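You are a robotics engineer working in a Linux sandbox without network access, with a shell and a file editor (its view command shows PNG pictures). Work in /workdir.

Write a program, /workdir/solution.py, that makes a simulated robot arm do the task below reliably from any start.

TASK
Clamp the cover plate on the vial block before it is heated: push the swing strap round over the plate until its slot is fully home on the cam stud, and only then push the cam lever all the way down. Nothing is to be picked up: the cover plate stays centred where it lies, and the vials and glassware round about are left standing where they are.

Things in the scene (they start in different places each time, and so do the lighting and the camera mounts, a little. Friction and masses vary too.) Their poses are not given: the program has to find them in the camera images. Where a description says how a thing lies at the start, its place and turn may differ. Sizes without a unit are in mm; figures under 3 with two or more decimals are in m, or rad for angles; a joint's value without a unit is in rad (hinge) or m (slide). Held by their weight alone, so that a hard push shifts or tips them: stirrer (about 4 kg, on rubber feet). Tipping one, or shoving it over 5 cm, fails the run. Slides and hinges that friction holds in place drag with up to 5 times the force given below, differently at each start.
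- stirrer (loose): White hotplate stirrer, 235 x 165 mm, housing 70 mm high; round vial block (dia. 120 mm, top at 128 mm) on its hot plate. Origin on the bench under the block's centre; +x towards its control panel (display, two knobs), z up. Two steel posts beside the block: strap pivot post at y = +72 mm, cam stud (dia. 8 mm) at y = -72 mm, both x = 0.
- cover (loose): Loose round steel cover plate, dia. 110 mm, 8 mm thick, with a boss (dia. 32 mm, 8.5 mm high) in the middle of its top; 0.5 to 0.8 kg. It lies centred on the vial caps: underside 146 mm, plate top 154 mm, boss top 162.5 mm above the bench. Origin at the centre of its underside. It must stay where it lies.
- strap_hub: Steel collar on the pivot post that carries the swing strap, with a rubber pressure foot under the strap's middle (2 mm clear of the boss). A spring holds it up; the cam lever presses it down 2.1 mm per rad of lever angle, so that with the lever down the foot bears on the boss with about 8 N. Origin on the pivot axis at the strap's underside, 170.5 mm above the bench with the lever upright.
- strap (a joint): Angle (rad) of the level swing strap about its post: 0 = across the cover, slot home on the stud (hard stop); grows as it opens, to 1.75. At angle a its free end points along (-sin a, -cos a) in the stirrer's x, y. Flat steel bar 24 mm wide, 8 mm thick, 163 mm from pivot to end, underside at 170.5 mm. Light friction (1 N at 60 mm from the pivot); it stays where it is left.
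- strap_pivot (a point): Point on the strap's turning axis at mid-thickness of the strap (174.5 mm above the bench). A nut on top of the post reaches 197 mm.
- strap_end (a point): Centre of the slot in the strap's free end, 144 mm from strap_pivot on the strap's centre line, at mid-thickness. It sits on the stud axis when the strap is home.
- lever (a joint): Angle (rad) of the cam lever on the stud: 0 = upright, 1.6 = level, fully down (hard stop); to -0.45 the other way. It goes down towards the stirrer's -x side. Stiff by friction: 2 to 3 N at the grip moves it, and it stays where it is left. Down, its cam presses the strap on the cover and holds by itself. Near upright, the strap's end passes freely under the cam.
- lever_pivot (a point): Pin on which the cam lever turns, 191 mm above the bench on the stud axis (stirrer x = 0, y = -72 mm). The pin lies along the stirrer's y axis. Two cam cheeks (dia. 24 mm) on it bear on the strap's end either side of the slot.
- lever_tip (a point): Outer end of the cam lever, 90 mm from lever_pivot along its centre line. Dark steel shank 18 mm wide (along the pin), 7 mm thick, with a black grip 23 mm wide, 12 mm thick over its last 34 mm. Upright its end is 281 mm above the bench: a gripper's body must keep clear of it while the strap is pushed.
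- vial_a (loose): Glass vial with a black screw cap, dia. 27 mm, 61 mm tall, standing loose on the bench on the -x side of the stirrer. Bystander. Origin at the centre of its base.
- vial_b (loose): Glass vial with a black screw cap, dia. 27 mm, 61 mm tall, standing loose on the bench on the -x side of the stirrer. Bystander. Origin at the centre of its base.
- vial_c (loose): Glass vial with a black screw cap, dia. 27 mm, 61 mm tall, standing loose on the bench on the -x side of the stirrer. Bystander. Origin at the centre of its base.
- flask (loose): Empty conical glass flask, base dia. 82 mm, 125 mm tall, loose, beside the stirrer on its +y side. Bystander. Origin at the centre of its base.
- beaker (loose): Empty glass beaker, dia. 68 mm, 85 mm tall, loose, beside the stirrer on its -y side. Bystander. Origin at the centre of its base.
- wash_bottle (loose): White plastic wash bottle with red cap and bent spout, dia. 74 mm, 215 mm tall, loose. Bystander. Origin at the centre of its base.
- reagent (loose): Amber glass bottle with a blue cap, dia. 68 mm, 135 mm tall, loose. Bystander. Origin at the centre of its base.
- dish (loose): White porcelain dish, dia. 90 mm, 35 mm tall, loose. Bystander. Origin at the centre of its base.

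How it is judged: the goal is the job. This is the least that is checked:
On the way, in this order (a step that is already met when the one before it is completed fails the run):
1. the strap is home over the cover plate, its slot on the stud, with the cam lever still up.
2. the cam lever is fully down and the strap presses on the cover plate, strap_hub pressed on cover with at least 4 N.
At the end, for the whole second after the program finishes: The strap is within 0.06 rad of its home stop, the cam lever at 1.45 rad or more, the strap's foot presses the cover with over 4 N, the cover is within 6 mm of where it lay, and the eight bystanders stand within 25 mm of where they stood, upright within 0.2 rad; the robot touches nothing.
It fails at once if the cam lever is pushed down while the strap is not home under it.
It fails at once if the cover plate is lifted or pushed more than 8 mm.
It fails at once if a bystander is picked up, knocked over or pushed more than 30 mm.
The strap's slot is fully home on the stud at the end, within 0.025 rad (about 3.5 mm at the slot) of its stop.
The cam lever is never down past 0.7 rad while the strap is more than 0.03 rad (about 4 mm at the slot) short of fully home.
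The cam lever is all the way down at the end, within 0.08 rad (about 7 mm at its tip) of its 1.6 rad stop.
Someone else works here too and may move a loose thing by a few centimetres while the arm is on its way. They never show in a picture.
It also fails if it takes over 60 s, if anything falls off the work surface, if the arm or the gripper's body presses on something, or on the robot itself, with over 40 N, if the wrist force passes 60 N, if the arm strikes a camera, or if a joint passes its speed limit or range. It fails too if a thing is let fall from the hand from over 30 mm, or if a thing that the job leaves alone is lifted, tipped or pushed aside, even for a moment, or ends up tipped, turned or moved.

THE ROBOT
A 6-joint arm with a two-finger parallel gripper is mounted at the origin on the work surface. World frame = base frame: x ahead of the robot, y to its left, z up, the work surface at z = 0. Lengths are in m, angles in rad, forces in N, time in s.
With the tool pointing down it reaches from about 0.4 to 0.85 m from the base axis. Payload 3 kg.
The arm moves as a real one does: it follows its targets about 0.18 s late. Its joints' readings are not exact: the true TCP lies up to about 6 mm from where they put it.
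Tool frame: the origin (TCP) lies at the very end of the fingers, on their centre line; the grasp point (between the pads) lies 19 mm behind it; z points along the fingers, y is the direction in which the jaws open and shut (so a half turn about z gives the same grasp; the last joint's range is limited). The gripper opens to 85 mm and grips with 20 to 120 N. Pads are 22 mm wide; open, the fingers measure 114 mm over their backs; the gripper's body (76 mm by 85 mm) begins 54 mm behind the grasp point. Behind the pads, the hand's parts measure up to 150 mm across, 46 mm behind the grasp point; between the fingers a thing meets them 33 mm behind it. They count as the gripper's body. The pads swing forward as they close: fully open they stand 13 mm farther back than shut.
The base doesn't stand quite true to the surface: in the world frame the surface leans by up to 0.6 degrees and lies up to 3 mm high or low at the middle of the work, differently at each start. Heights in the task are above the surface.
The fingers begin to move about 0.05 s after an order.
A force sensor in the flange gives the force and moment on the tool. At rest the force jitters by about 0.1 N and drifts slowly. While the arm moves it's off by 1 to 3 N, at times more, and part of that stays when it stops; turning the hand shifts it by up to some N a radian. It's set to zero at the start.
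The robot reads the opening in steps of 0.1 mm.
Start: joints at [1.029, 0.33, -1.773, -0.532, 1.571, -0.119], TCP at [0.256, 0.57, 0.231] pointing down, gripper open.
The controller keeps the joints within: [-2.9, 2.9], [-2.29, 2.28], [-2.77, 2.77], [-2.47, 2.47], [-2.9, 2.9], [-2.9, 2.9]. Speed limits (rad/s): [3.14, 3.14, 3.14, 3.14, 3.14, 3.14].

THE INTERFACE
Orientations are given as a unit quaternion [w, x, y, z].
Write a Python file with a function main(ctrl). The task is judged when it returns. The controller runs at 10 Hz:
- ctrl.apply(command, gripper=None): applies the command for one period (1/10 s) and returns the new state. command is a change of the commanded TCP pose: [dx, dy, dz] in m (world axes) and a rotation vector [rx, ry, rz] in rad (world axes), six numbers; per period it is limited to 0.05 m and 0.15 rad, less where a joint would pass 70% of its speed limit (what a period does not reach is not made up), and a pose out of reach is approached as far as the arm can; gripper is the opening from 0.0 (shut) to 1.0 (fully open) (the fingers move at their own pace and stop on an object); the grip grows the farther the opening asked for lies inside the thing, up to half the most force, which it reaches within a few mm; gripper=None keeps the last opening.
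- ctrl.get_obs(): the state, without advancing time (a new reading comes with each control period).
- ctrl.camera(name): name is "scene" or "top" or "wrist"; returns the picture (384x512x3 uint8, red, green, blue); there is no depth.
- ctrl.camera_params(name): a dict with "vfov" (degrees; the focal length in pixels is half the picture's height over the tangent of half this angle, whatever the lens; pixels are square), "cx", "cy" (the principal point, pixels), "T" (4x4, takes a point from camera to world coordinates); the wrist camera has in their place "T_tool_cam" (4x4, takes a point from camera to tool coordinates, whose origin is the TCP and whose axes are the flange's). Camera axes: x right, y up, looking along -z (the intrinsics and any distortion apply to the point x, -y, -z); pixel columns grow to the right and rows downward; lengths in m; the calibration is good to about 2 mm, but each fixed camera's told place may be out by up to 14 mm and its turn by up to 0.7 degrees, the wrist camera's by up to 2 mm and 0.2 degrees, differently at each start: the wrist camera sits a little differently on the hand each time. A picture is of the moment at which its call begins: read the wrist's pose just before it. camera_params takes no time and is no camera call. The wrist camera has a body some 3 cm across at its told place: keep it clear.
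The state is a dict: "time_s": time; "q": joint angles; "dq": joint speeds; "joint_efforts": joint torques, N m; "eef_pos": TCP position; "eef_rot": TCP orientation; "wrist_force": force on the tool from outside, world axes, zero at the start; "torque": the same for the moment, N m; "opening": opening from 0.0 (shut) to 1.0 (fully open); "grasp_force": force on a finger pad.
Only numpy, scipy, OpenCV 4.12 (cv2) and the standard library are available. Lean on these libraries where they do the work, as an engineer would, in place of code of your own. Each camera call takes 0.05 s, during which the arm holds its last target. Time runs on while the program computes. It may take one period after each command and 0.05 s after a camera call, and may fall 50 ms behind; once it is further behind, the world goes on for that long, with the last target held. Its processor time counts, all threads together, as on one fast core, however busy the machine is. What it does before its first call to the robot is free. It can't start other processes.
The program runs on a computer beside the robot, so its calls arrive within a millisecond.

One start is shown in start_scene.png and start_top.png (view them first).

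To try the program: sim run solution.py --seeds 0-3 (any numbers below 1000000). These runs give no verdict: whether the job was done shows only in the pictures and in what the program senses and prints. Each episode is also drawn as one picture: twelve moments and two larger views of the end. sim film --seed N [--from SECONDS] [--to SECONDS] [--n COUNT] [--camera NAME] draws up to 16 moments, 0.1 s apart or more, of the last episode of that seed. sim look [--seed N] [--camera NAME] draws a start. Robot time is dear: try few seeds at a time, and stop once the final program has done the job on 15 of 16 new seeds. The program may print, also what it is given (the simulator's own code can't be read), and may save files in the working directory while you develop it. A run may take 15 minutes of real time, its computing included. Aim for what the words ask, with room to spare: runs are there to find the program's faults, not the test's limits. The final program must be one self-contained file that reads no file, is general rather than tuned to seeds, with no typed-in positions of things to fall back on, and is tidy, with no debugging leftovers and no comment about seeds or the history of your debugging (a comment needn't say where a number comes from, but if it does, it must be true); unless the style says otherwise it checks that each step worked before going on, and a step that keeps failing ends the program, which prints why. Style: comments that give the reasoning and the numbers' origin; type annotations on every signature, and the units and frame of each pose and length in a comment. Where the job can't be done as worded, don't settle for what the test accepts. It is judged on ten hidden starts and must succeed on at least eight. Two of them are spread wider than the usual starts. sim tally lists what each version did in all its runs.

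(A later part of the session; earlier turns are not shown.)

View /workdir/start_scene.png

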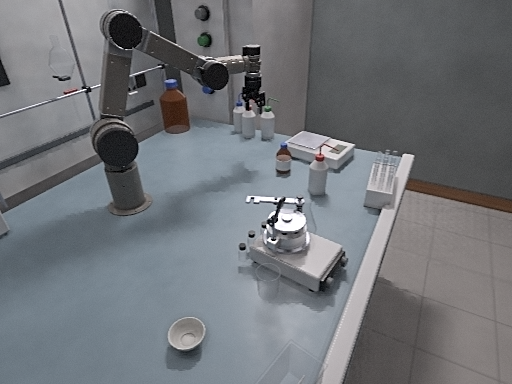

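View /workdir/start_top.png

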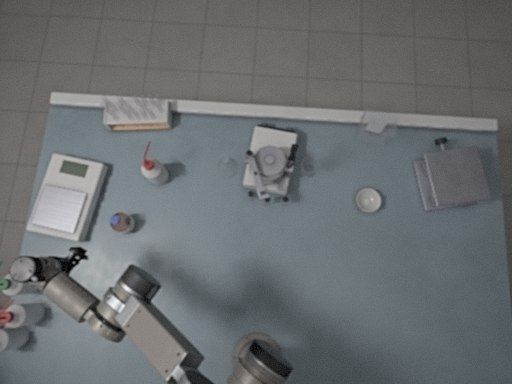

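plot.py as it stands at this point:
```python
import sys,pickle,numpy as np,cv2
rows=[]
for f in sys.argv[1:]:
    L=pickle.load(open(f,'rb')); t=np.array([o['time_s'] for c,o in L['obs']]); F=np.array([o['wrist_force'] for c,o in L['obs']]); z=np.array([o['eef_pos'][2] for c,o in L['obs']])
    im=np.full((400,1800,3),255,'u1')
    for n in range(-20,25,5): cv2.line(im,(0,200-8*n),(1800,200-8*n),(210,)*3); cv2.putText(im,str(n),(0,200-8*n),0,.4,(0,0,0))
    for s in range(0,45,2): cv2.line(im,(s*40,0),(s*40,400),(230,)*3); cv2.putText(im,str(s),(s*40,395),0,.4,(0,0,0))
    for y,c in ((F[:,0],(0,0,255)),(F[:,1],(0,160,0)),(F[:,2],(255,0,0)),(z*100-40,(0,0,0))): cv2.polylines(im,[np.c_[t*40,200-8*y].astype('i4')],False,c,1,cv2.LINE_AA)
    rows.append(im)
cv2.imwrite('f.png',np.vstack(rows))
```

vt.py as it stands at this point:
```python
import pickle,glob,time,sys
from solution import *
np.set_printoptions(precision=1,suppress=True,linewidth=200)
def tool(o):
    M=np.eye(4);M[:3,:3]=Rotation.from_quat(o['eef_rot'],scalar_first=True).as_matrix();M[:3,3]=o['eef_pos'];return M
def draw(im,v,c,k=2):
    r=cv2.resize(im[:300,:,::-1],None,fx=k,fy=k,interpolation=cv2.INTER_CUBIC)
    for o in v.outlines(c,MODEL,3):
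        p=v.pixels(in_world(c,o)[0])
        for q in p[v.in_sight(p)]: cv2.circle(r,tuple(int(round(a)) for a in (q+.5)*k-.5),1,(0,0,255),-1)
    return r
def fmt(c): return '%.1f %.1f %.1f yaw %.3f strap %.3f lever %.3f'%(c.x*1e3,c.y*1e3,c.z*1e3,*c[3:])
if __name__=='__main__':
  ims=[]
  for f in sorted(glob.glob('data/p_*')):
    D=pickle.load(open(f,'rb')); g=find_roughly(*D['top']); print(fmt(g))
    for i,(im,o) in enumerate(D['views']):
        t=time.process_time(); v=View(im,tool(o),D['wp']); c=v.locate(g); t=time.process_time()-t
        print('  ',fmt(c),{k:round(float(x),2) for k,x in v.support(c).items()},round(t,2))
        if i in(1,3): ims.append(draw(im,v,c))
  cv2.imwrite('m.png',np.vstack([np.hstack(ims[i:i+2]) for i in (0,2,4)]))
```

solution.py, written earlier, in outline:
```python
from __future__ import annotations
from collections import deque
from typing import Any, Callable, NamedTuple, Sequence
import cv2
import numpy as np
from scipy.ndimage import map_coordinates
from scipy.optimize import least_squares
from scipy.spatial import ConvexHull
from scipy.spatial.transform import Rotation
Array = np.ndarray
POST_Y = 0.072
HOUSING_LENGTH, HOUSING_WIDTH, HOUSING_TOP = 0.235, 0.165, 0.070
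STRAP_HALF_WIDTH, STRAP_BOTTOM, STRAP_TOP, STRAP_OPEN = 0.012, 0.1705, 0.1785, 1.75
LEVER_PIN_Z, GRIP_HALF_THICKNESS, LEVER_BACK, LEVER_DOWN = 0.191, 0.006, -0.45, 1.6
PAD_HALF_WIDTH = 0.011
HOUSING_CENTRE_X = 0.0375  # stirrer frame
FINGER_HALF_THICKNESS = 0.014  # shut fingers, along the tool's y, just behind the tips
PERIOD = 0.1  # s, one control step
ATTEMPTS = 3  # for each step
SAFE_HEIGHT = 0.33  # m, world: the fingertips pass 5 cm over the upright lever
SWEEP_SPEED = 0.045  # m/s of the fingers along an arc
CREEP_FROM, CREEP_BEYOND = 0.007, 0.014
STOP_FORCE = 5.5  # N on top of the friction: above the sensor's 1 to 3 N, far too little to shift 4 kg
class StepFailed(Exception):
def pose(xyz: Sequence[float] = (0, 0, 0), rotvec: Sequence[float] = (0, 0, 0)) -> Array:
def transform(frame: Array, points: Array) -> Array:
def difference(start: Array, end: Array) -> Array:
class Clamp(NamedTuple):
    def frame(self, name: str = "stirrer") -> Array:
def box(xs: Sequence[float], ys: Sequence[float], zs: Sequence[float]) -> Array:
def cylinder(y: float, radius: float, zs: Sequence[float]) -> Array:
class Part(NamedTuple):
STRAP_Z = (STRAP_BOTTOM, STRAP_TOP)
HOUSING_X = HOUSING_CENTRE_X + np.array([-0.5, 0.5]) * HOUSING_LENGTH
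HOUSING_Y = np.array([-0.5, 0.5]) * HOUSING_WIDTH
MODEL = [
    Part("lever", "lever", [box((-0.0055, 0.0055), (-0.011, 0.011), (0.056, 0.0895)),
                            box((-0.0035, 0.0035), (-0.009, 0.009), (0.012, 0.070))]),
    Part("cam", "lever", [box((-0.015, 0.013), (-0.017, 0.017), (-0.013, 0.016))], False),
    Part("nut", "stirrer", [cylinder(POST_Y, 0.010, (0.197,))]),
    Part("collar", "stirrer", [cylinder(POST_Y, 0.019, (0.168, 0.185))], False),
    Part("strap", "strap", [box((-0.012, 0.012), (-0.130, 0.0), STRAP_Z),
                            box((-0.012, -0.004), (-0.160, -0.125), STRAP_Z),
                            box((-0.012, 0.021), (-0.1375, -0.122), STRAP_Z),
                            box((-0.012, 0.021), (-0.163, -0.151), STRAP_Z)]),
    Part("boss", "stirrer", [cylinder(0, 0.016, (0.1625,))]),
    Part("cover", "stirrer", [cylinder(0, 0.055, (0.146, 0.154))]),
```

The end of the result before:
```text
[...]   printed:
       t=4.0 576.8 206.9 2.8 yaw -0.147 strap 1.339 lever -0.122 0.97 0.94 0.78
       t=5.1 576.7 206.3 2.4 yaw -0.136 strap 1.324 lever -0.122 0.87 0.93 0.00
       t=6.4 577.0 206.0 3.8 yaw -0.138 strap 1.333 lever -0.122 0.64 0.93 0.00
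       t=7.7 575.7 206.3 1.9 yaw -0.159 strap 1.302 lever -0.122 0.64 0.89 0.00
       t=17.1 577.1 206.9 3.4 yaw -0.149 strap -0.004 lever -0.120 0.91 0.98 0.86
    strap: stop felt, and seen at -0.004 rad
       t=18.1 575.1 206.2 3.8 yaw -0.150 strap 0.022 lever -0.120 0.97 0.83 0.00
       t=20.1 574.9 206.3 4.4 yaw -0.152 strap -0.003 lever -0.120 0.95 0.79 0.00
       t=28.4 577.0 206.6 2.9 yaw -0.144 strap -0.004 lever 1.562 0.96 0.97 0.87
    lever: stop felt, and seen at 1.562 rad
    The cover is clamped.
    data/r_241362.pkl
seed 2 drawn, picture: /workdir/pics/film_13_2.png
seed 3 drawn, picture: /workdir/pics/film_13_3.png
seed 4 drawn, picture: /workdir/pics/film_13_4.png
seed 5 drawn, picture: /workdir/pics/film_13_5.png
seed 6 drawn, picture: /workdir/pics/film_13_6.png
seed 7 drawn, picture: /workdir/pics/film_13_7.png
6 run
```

```bash
cd /workdir; python3 plot.py data/r_269101.pkl data/r_269473.pkl data/r_264275.pkl data/r_241362.pkl; cat > vt2.py <<'E'
from vt import *
rows=[]
for f,idx in (('264275',(1,5,8)),('269473',(1,4,5)),('241362',(3,4,8))):
    L=pickle.load(open(f'data/r_{f}.pkl','rb')); row=[]
    for i in idx:
        n,im,o=L['pics'][i]; v=View(im,tool(o),L['wp']); r=draw(im,v,Clamp(*L['fits'][i-1]),3); row.append(r[0:700,480:1200] if i in(1,5,8) else r[:700,750:1470])
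    rows.append(np.hstack(row))
cv2.imwrite('m.png',np.vstack(rows))
rng=np.random.default_rng(0)
for f in glob.glob('data/r_*'):
    L=pickle.load(open(f,'rb'))
    if 'fits' not in L: continue
    out=[]
    for i,base in((2,0),(3,0),(4,0),(6,4),(7,4)):
        n,im,o=L['pics'][i]; v=View(im,tool(o),L['wp']); c=Clamp(*L['fits'][base]); s=[]
        for k in range(8):
            a=k*np.pi/4;d=rng.uniform(.015,.04); g=c._replace(x=c.x+d*np.cos(a),y=c.y+d*np.sin(a)); r=v.refine(g,MODEL)
            if np.hypot(r.x-g.x,r.y-g.y)<.007: s.append(v.support(r)['stirrer'])
        out.append('%.2f/%.2f'%(v.support(Clamp(*L['fits'][i-1]))['stirrer'],max(s+[0])))
    print(f,out)
E
python3 vt2.py
```

View /workdir/m.png

View /workdir/f.png

```text
data/r_301086.pkl ['0.90/0.29', '0.96/0.35', '0.88/0.49', '0.94/0.60', '0.90/0.61']
data/r_264275.pkl ['0.91/0.47', '0.91/0.70', '0.93/0.68', '0.88/0.40', '0.91/0.33']
data/r_241362.pkl ['0.87/0.34', '0.64/0.64', '0.64/0.59', '0.97/0.66', '0.95/0.59']
data/r_269473.pkl ['0.87/0.36', '0.92/0.31', '0.63/0.55', '0.94/0.57', '0.91/0.52']
data/r_269101.pkl ['0.92/0.31', '0.80/0.47', '0.79/0.41', '0.97/0.48', '0.97/0.47']
data/r_267557.pkl ['0.97/0.46', '0.83/0.39', '0.83/0.51', '0.98/0.48', '0.96/0.54']
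```

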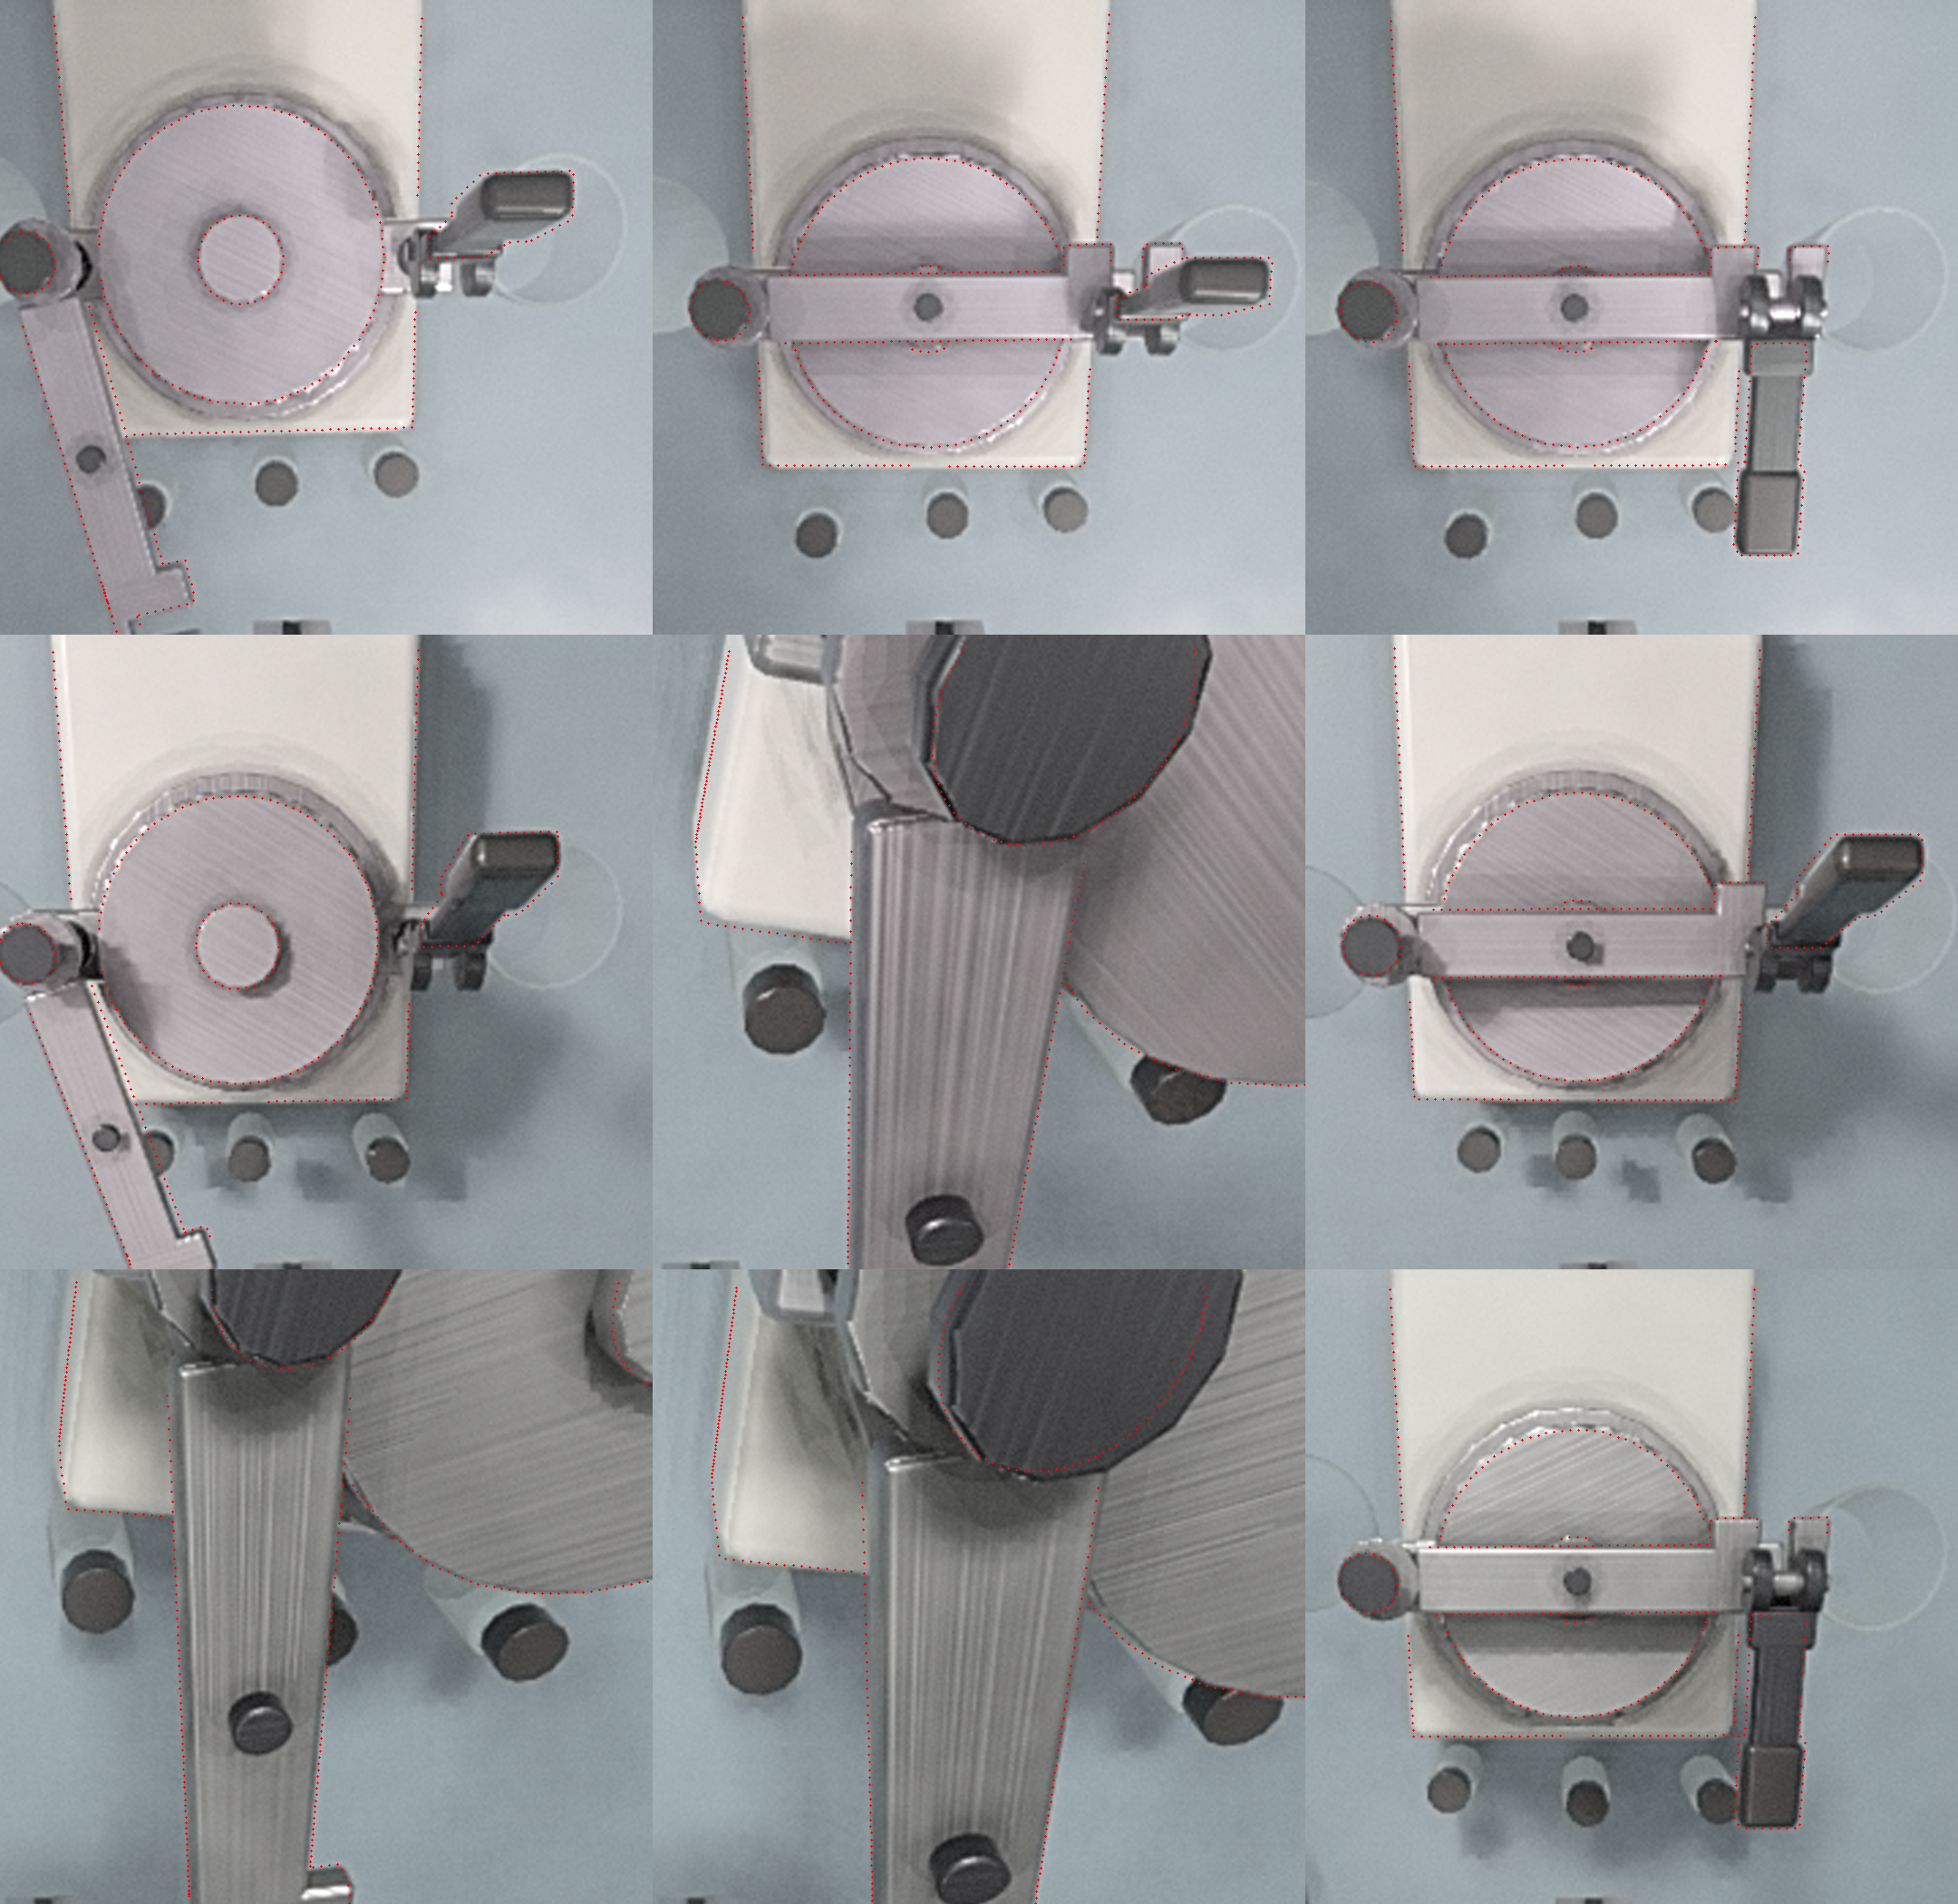

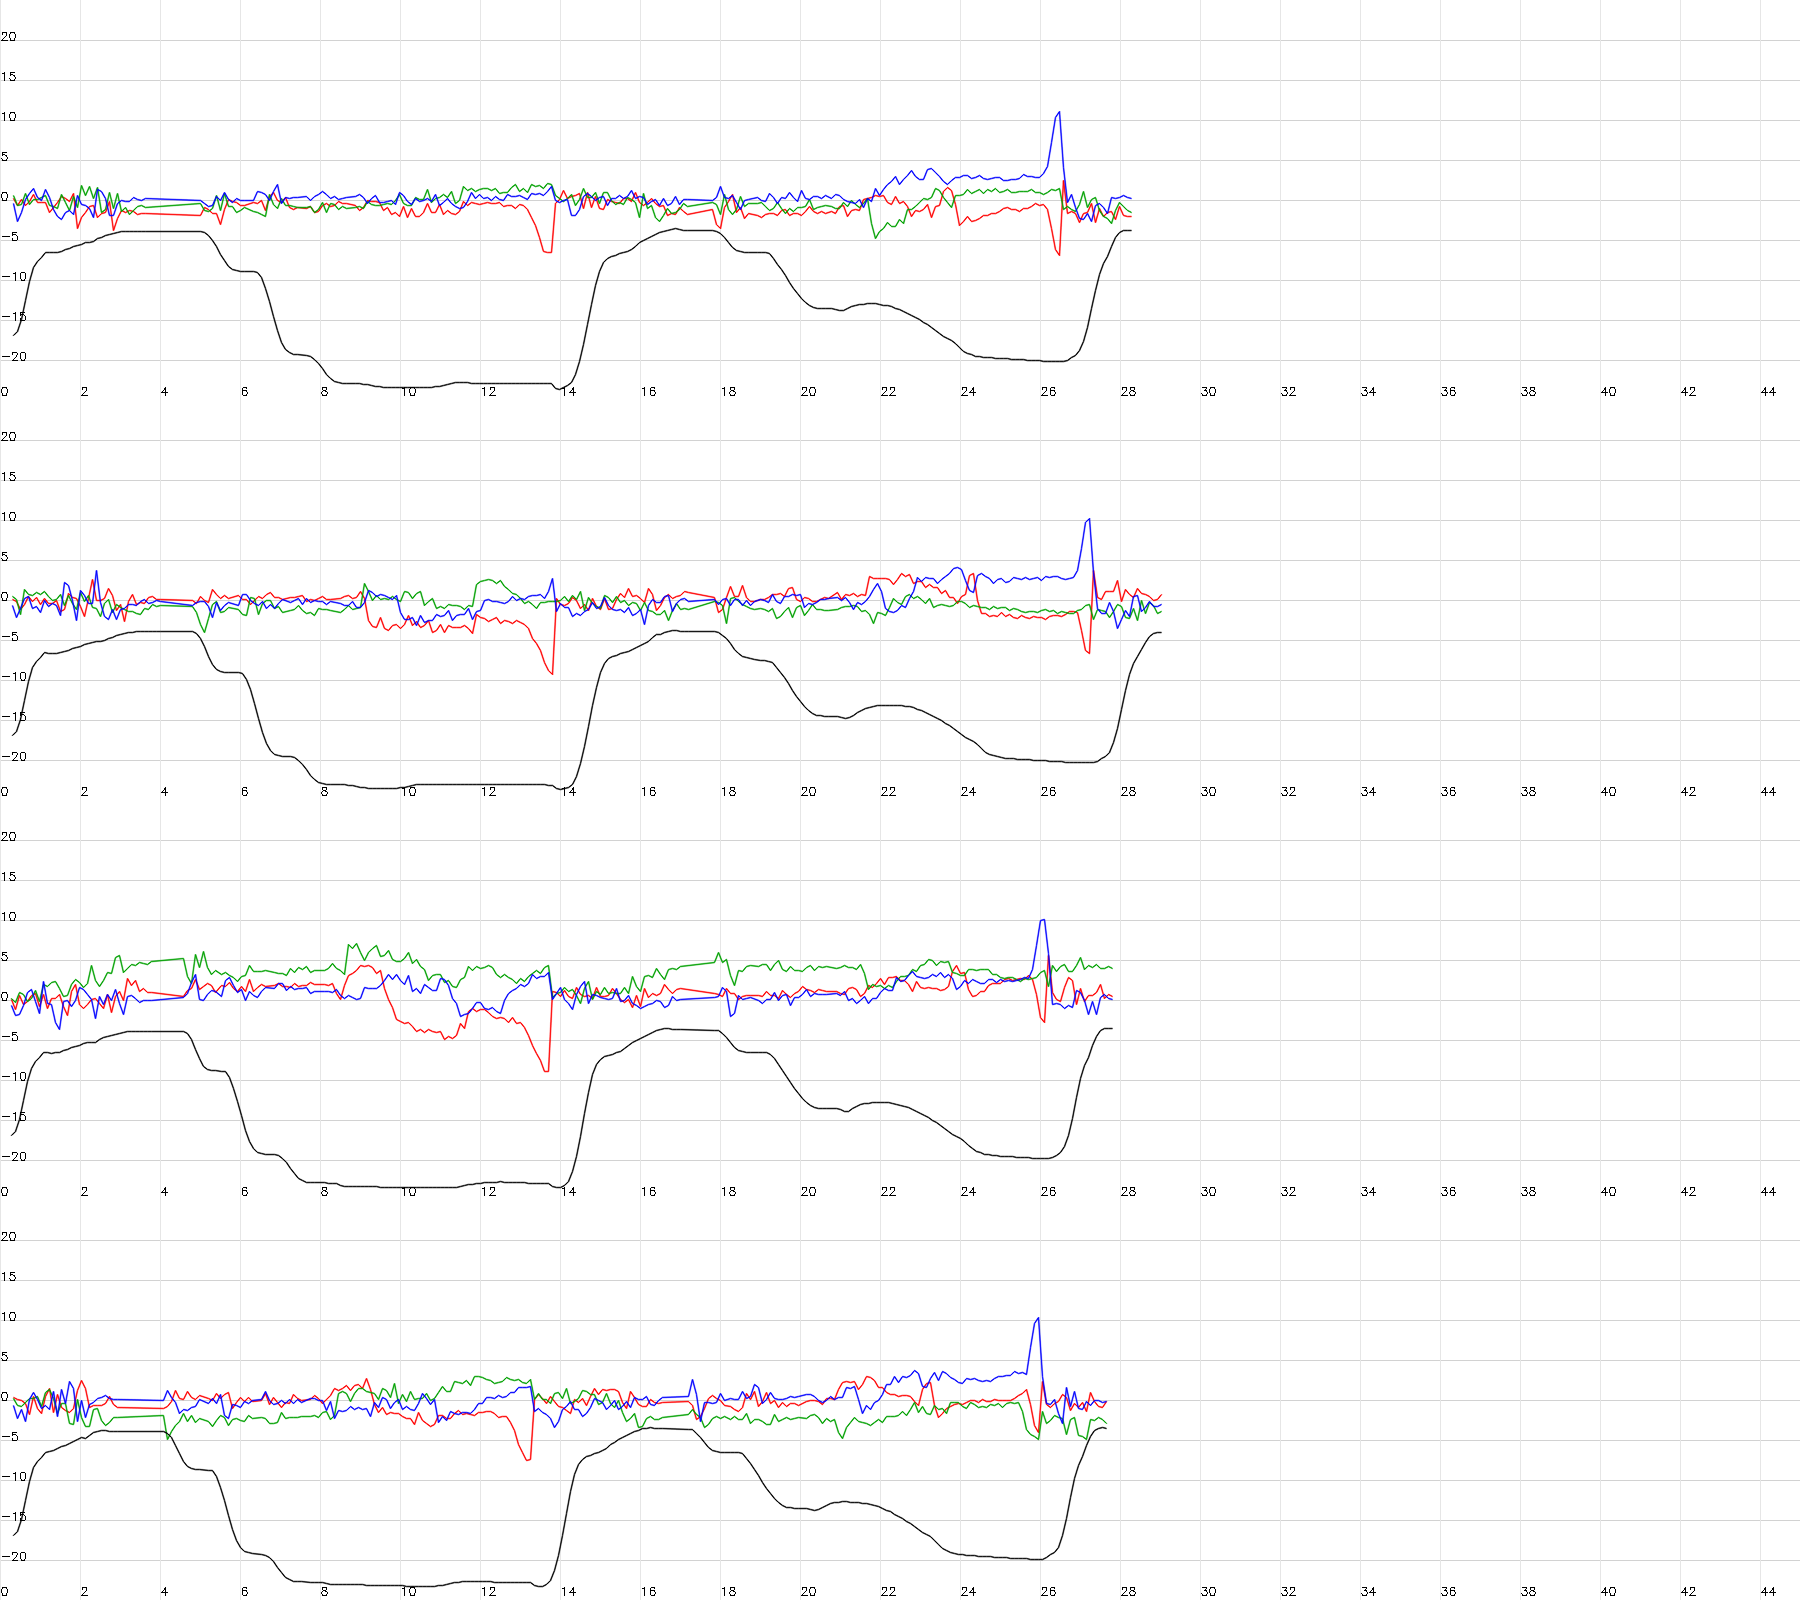

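```bash
cd /workdir; cat > vt3.py <<'E'
from vt import *
import solution as S
Ls=[L for L in (pickle.load(open(f,'rb')) for f in sorted(glob.glob('data/r_*'))) if 'fits' in L]
V=[(View(L['pics'][i][1],tool(L['pics'][i][2]),L['wp']),Clamp(*L['fits'][i-1])) for L in Ls for i in (5,8)]
np.set_printoptions(precision=3)
def model(hw,screw,head,nut=.0105):
    M=list(MODEL)
    M[2]=Part("nut", "stirrer", [cylinder(POST_Y, nut, (0.197,))])
    z=(.1715,.1775)
    M[4]=Part("strap", "strap", [box((-hw, hw), (-0.130, 0.0), z),box((-hw, -0.004), (-0.160, -0.125), z),box((-hw, head), (-0.1375, -0.122), z),box((-hw, head), (-0.163, -0.151), z)])
    if screw: M.insert(4,Part("screw","strap",[cylinder(-.072,.0045,(.1785,.1835))]))
    return M
for hw in (.012,.0115,.011):
  for screw in (0,1):
    for head in (.021,.022):
      M=model(hw,screw,head)
      r=np.array([[v.refine(c._replace(strap=s),M)[4:] for s in (-.02,0.02)] for v,c in V])
      print(hw,screw,head,'strap mean %.4f sd %.4f max %.4f'%(r[...,0].mean(),r[...,0].std(),abs(r[...,0]).max()),'lever',r[1::2,0,1])
E
OMP_NUM_THREADS=1 python3 vt3.py
```

```bash
cd /workdir; cat > vt4.py <<'E'
from vt import *
Ls=[L for L in (pickle.load(open(f,'rb')) for f in sorted(glob.glob('data/r_*'))) if 'fits' in L]
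rng=np.random.default_rng(0)
def metrics(v,c):
    out={}
    for reach in (2,3,4):
        H=[];F=[]
        for o in v.outlines(c,MODEL,3):
            if o.part.frame=='lever': continue
            p,e,n,w=v.match(c,o,reach)
            xx,xy,yy=(map_coordinates(v.tensor[...,i],[e[:,1],e[:,0]],order=1) for i in range(3))
            al=(xx*n[:,0]**2+2*xy*n[:,0]*n[:,1]+yy*n[:,1]**2)/(xx+yy+1e-6)
            H.append(np.c_[w,al,0*w+(o.part.frame=='stirrer')])
        H=np.vstack(H); s=H[:,2]>0
        for wt in (.5,.9):
          for a in (0,.9,.95):
            h=(H[:,0]>wt)&(H[:,1]>a)
            out[reach,wt,a,'st']=h[s].sum()/max(15,s.sum()); out[reach,wt,a,'all']=h.mean() if len(h) else 0
    return out
T={};Fa={}
for L in Ls:
    for i,base in((2,0),(3,0),(4,0),(6,4),(7,4)):
        n,im,o=L['pics'][i]; v=View(im,tool(o),L['wp']); c=Clamp(*L['fits'][base])
        T.setdefault(i,[]).append(metrics(v,v.refine(c,MODEL)))
        for k in range(8):
            a=k*np.pi/4;d=rng.uniform(.015,.04); g=c._replace(x=c.x+d*np.cos(a),y=c.y+d*np.sin(a)); r=v.refine(g,MODEL)
            if np.hypot(r.x-g.x,r.y-g.y)<.007: Fa.setdefault(i,[]).append(metrics(v,r))
for k in T[2][0]: print(k,'  '.join('%.2f/%.2f'%(min(m[k] for m in T[i]),max(m[k] for m in Fa[i])) for i in T))
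E
OMP_NUM_THREADS=1 python3 vt4.py
```

```text
0.012 0 0.021 strap mean -0.0018 sd 0.0055 max 0.0144 lever [1.563 1.608 1.588 1.566 1.574 1.582]
0.012 0 0.022 strap mean 0.0000 sd 0.0066 max 0.0128 lever [1.558 1.611 1.586 1.567 1.577 1.581]
0.012 1 0.021 strap mean -0.0022 sd 0.0059 max 0.0148 lever [1.56  1.609 1.587 1.569 1.574 1.581]
0.012 1 0.022 strap mean -0.0003 sd 0.0064 max 0.0129 lever [1.561 1.609 1.587 1.568 1.573 1.581]
0.0115 0 0.021 strap mean -0.0016 sd 0.0050 max 0.0108 lever [1.559 1.617 1.59  1.566 1.574 1.58 ]
0.0115 0 0.022 strap mean -0.0013 sd 0.0062 max 0.0118 lever [1.567 1.616 1.591 1.566 1.576 1.581]
0.0115 1 0.021 strap mean -0.0016 sd 0.0051 max 0.0111 lever [1.56  1.612 1.589 1.568 1.578 1.577]
0.0115 1 0.022 strap mean -0.0012 sd 0.0062 max 0.0124 lever [1.563 1.613 1.589 1.569 1.577 1.583]
0.011 0 0.021 strap mean -0.0015 sd 0.0051 max 0.0100 lever [1.566 1.622 1.588 1.57  1.576 1.586]
0.011 0 0.022 strap mean -0.0017 sd 0.0056 max 0.0113 lever [1.571 1.62  1.591 1.572 1.579 1.584]
0.011 1 0.021 strap mean -0.0014 sd 0.0050 max 0.0094 lever [1.569 1.619 1.592 1.572 1.579 1.586]
0.011 1 0.022 strap mean -0.0016 sd 0.0057 max 0.0115 lever [1.57  1.618 1.593 1.575 1.578 1.586]
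```

```text
(2, 0.5, 0, 'st') 0.87/0.47  0.64/0.70  0.63/0.68  0.88/0.60  0.90/0.59
(2, 0.5, 0, 'all') 0.89/0.61  0.78/0.69  0.72/0.57  0.88/0.58  0.90/0.60
(2, 0.5, 0.9, 'st') 0.71/0.30  0.56/0.49  0.54/0.56  0.79/0.44  0.82/0.43
(2, 0.5, 0.9, 'all') 0.78/0.54  0.71/0.56  0.65/0.47  0.72/0.47  0.79/0.42
(2, 0.5, 0.95, 'st') 0.61/0.17  0.47/0.41  0.44/0.49  0.70/0.40  0.77/0.43
(2, 0.5, 0.95, 'all') 0.72/0.49  0.64/0.53  0.58/0.46  0.66/0.43  0.73/0.42
(2, 0.9, 0, 'st') 0.77/0.29  0.56/0.58  0.54/0.53  0.84/0.49  0.83/0.48
(2, 0.9, 0, 'all') 0.84/0.54  0.72/0.58  0.66/0.45  0.84/0.51  0.83/0.48
(2, 0.9, 0.9, 'st') 0.65/0.22  0.53/0.38  0.48/0.46  0.78/0.37  0.80/0.43
(2, 0.9, 0.9, 'all') 0.74/0.49  0.67/0.49  0.62/0.40  0.70/0.40  0.75/0.42
(2, 0.9, 0.95, 'st') 0.58/0.17  0.44/0.32  0.43/0.45  0.70/0.36  0.75/0.43
(2, 0.9, 0.95, 'all') 0.70/0.46  0.62/0.46  0.57/0.40  0.64/0.39  0.69/0.42
(3, 0.5, 0, 'st') 0.89/0.60  0.86/0.78  0.82/0.76  0.94/0.69  0.94/0.72
(3, 0.5, 0, 'all') 0.94/0.64  0.92/0.76  0.86/0.64  0.95/0.68  0.93/0.71
(3, 0.5, 0.9, 'st') 0.75/0.33  0.74/0.50  0.72/0.63  0.81/0.50  0.83/0.50
(3, 0.5, 0.9, 'all') 0.82/0.58  0.82/0.60  0.78/0.51  0.82/0.55  0.81/0.49
(3, 0.5, 0.95, 'st') 0.64/0.18  0.62/0.42  0.65/0.51  0.74/0.46  0.78/0.43
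(3, 0.5, 0.95, 'all') 0.76/0.52  0.74/0.56  0.72/0.50  0.77/0.50  0.75/0.42
(3, 0.9, 0, 'st') 0.81/0.35  0.76/0.63  0.70/0.58  0.89/0.53  0.91/0.55
(3, 0.9, 0, 'all') 0.89/0.59  0.86/0.63  0.76/0.52  0.89/0.55  0.86/0.58
(3, 0.9, 0.9, 'st') 0.73/0.26  0.69/0.40  0.62/0.53  0.80/0.42  0.82/0.43
(3, 0.9, 0.9, 'all') 0.80/0.54  0.78/0.52  0.72/0.46  0.82/0.42  0.77/0.46
(3, 0.9, 0.95, 'st') 0.64/0.16  0.57/0.32  0.57/0.45  0.73/0.38  0.77/0.43
(3, 0.9, 0.95, 'all') 0.75/0.50  0.71/0.49  0.68/0.45  0.76/0.39  0.72/0.42
(4, 0.5, 0, 'st') 0.92/0.63  0.96/0.82  0.83/0.79  0.96/0.73  0.95/0.77
(4, 0.5, 0, 'all') 0.96/0.66  0.98/0.81  0.86/0.67  0.96/0.72  0.94/0.77
(4, 0.5, 0.9, 'st') 0.75/0.33  0.81/0.52  0.73/0.64  0.82/0.52  0.83/0.52
(4, 0.5, 0.9, 'all') 0.86/0.60  0.86/0.65  0.80/0.53  0.85/0.57  0.81/0.52
(4, 0.5, 0.95, 'st') 0.61/0.20  0.71/0.50  0.66/0.53  0.75/0.48  0.78/0.44
(4, 0.5, 0.95, 'all') 0.79/0.54  0.78/0.63  0.75/0.52  0.79/0.52  0.75/0.44
(4, 0.9, 0, 'st') 0.86/0.39  0.82/0.70  0.70/0.64  0.91/0.59  0.92/0.60
(4, 0.9, 0, 'all') 0.91/0.62  0.91/0.75  0.77/0.54  0.92/0.58  0.87/0.65
(4, 0.9, 0.9, 'st') 0.73/0.28  0.70/0.46  0.62/0.55  0.81/0.45  0.83/0.47
(4, 0.9, 0.9, 'all') 0.83/0.58  0.82/0.62  0.72/0.48  0.84/0.45  0.78/0.49
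(4, 0.9, 0.95, 'st') 0.61/0.17  0.63/0.43  0.57/0.47  0.74/0.40  0.78/0.43
(4, 0.9, 0.95, 'all') 0.79/0.53  0.76/0.60  0.69/0.47  0.77/0.40  0.73/0.42
```

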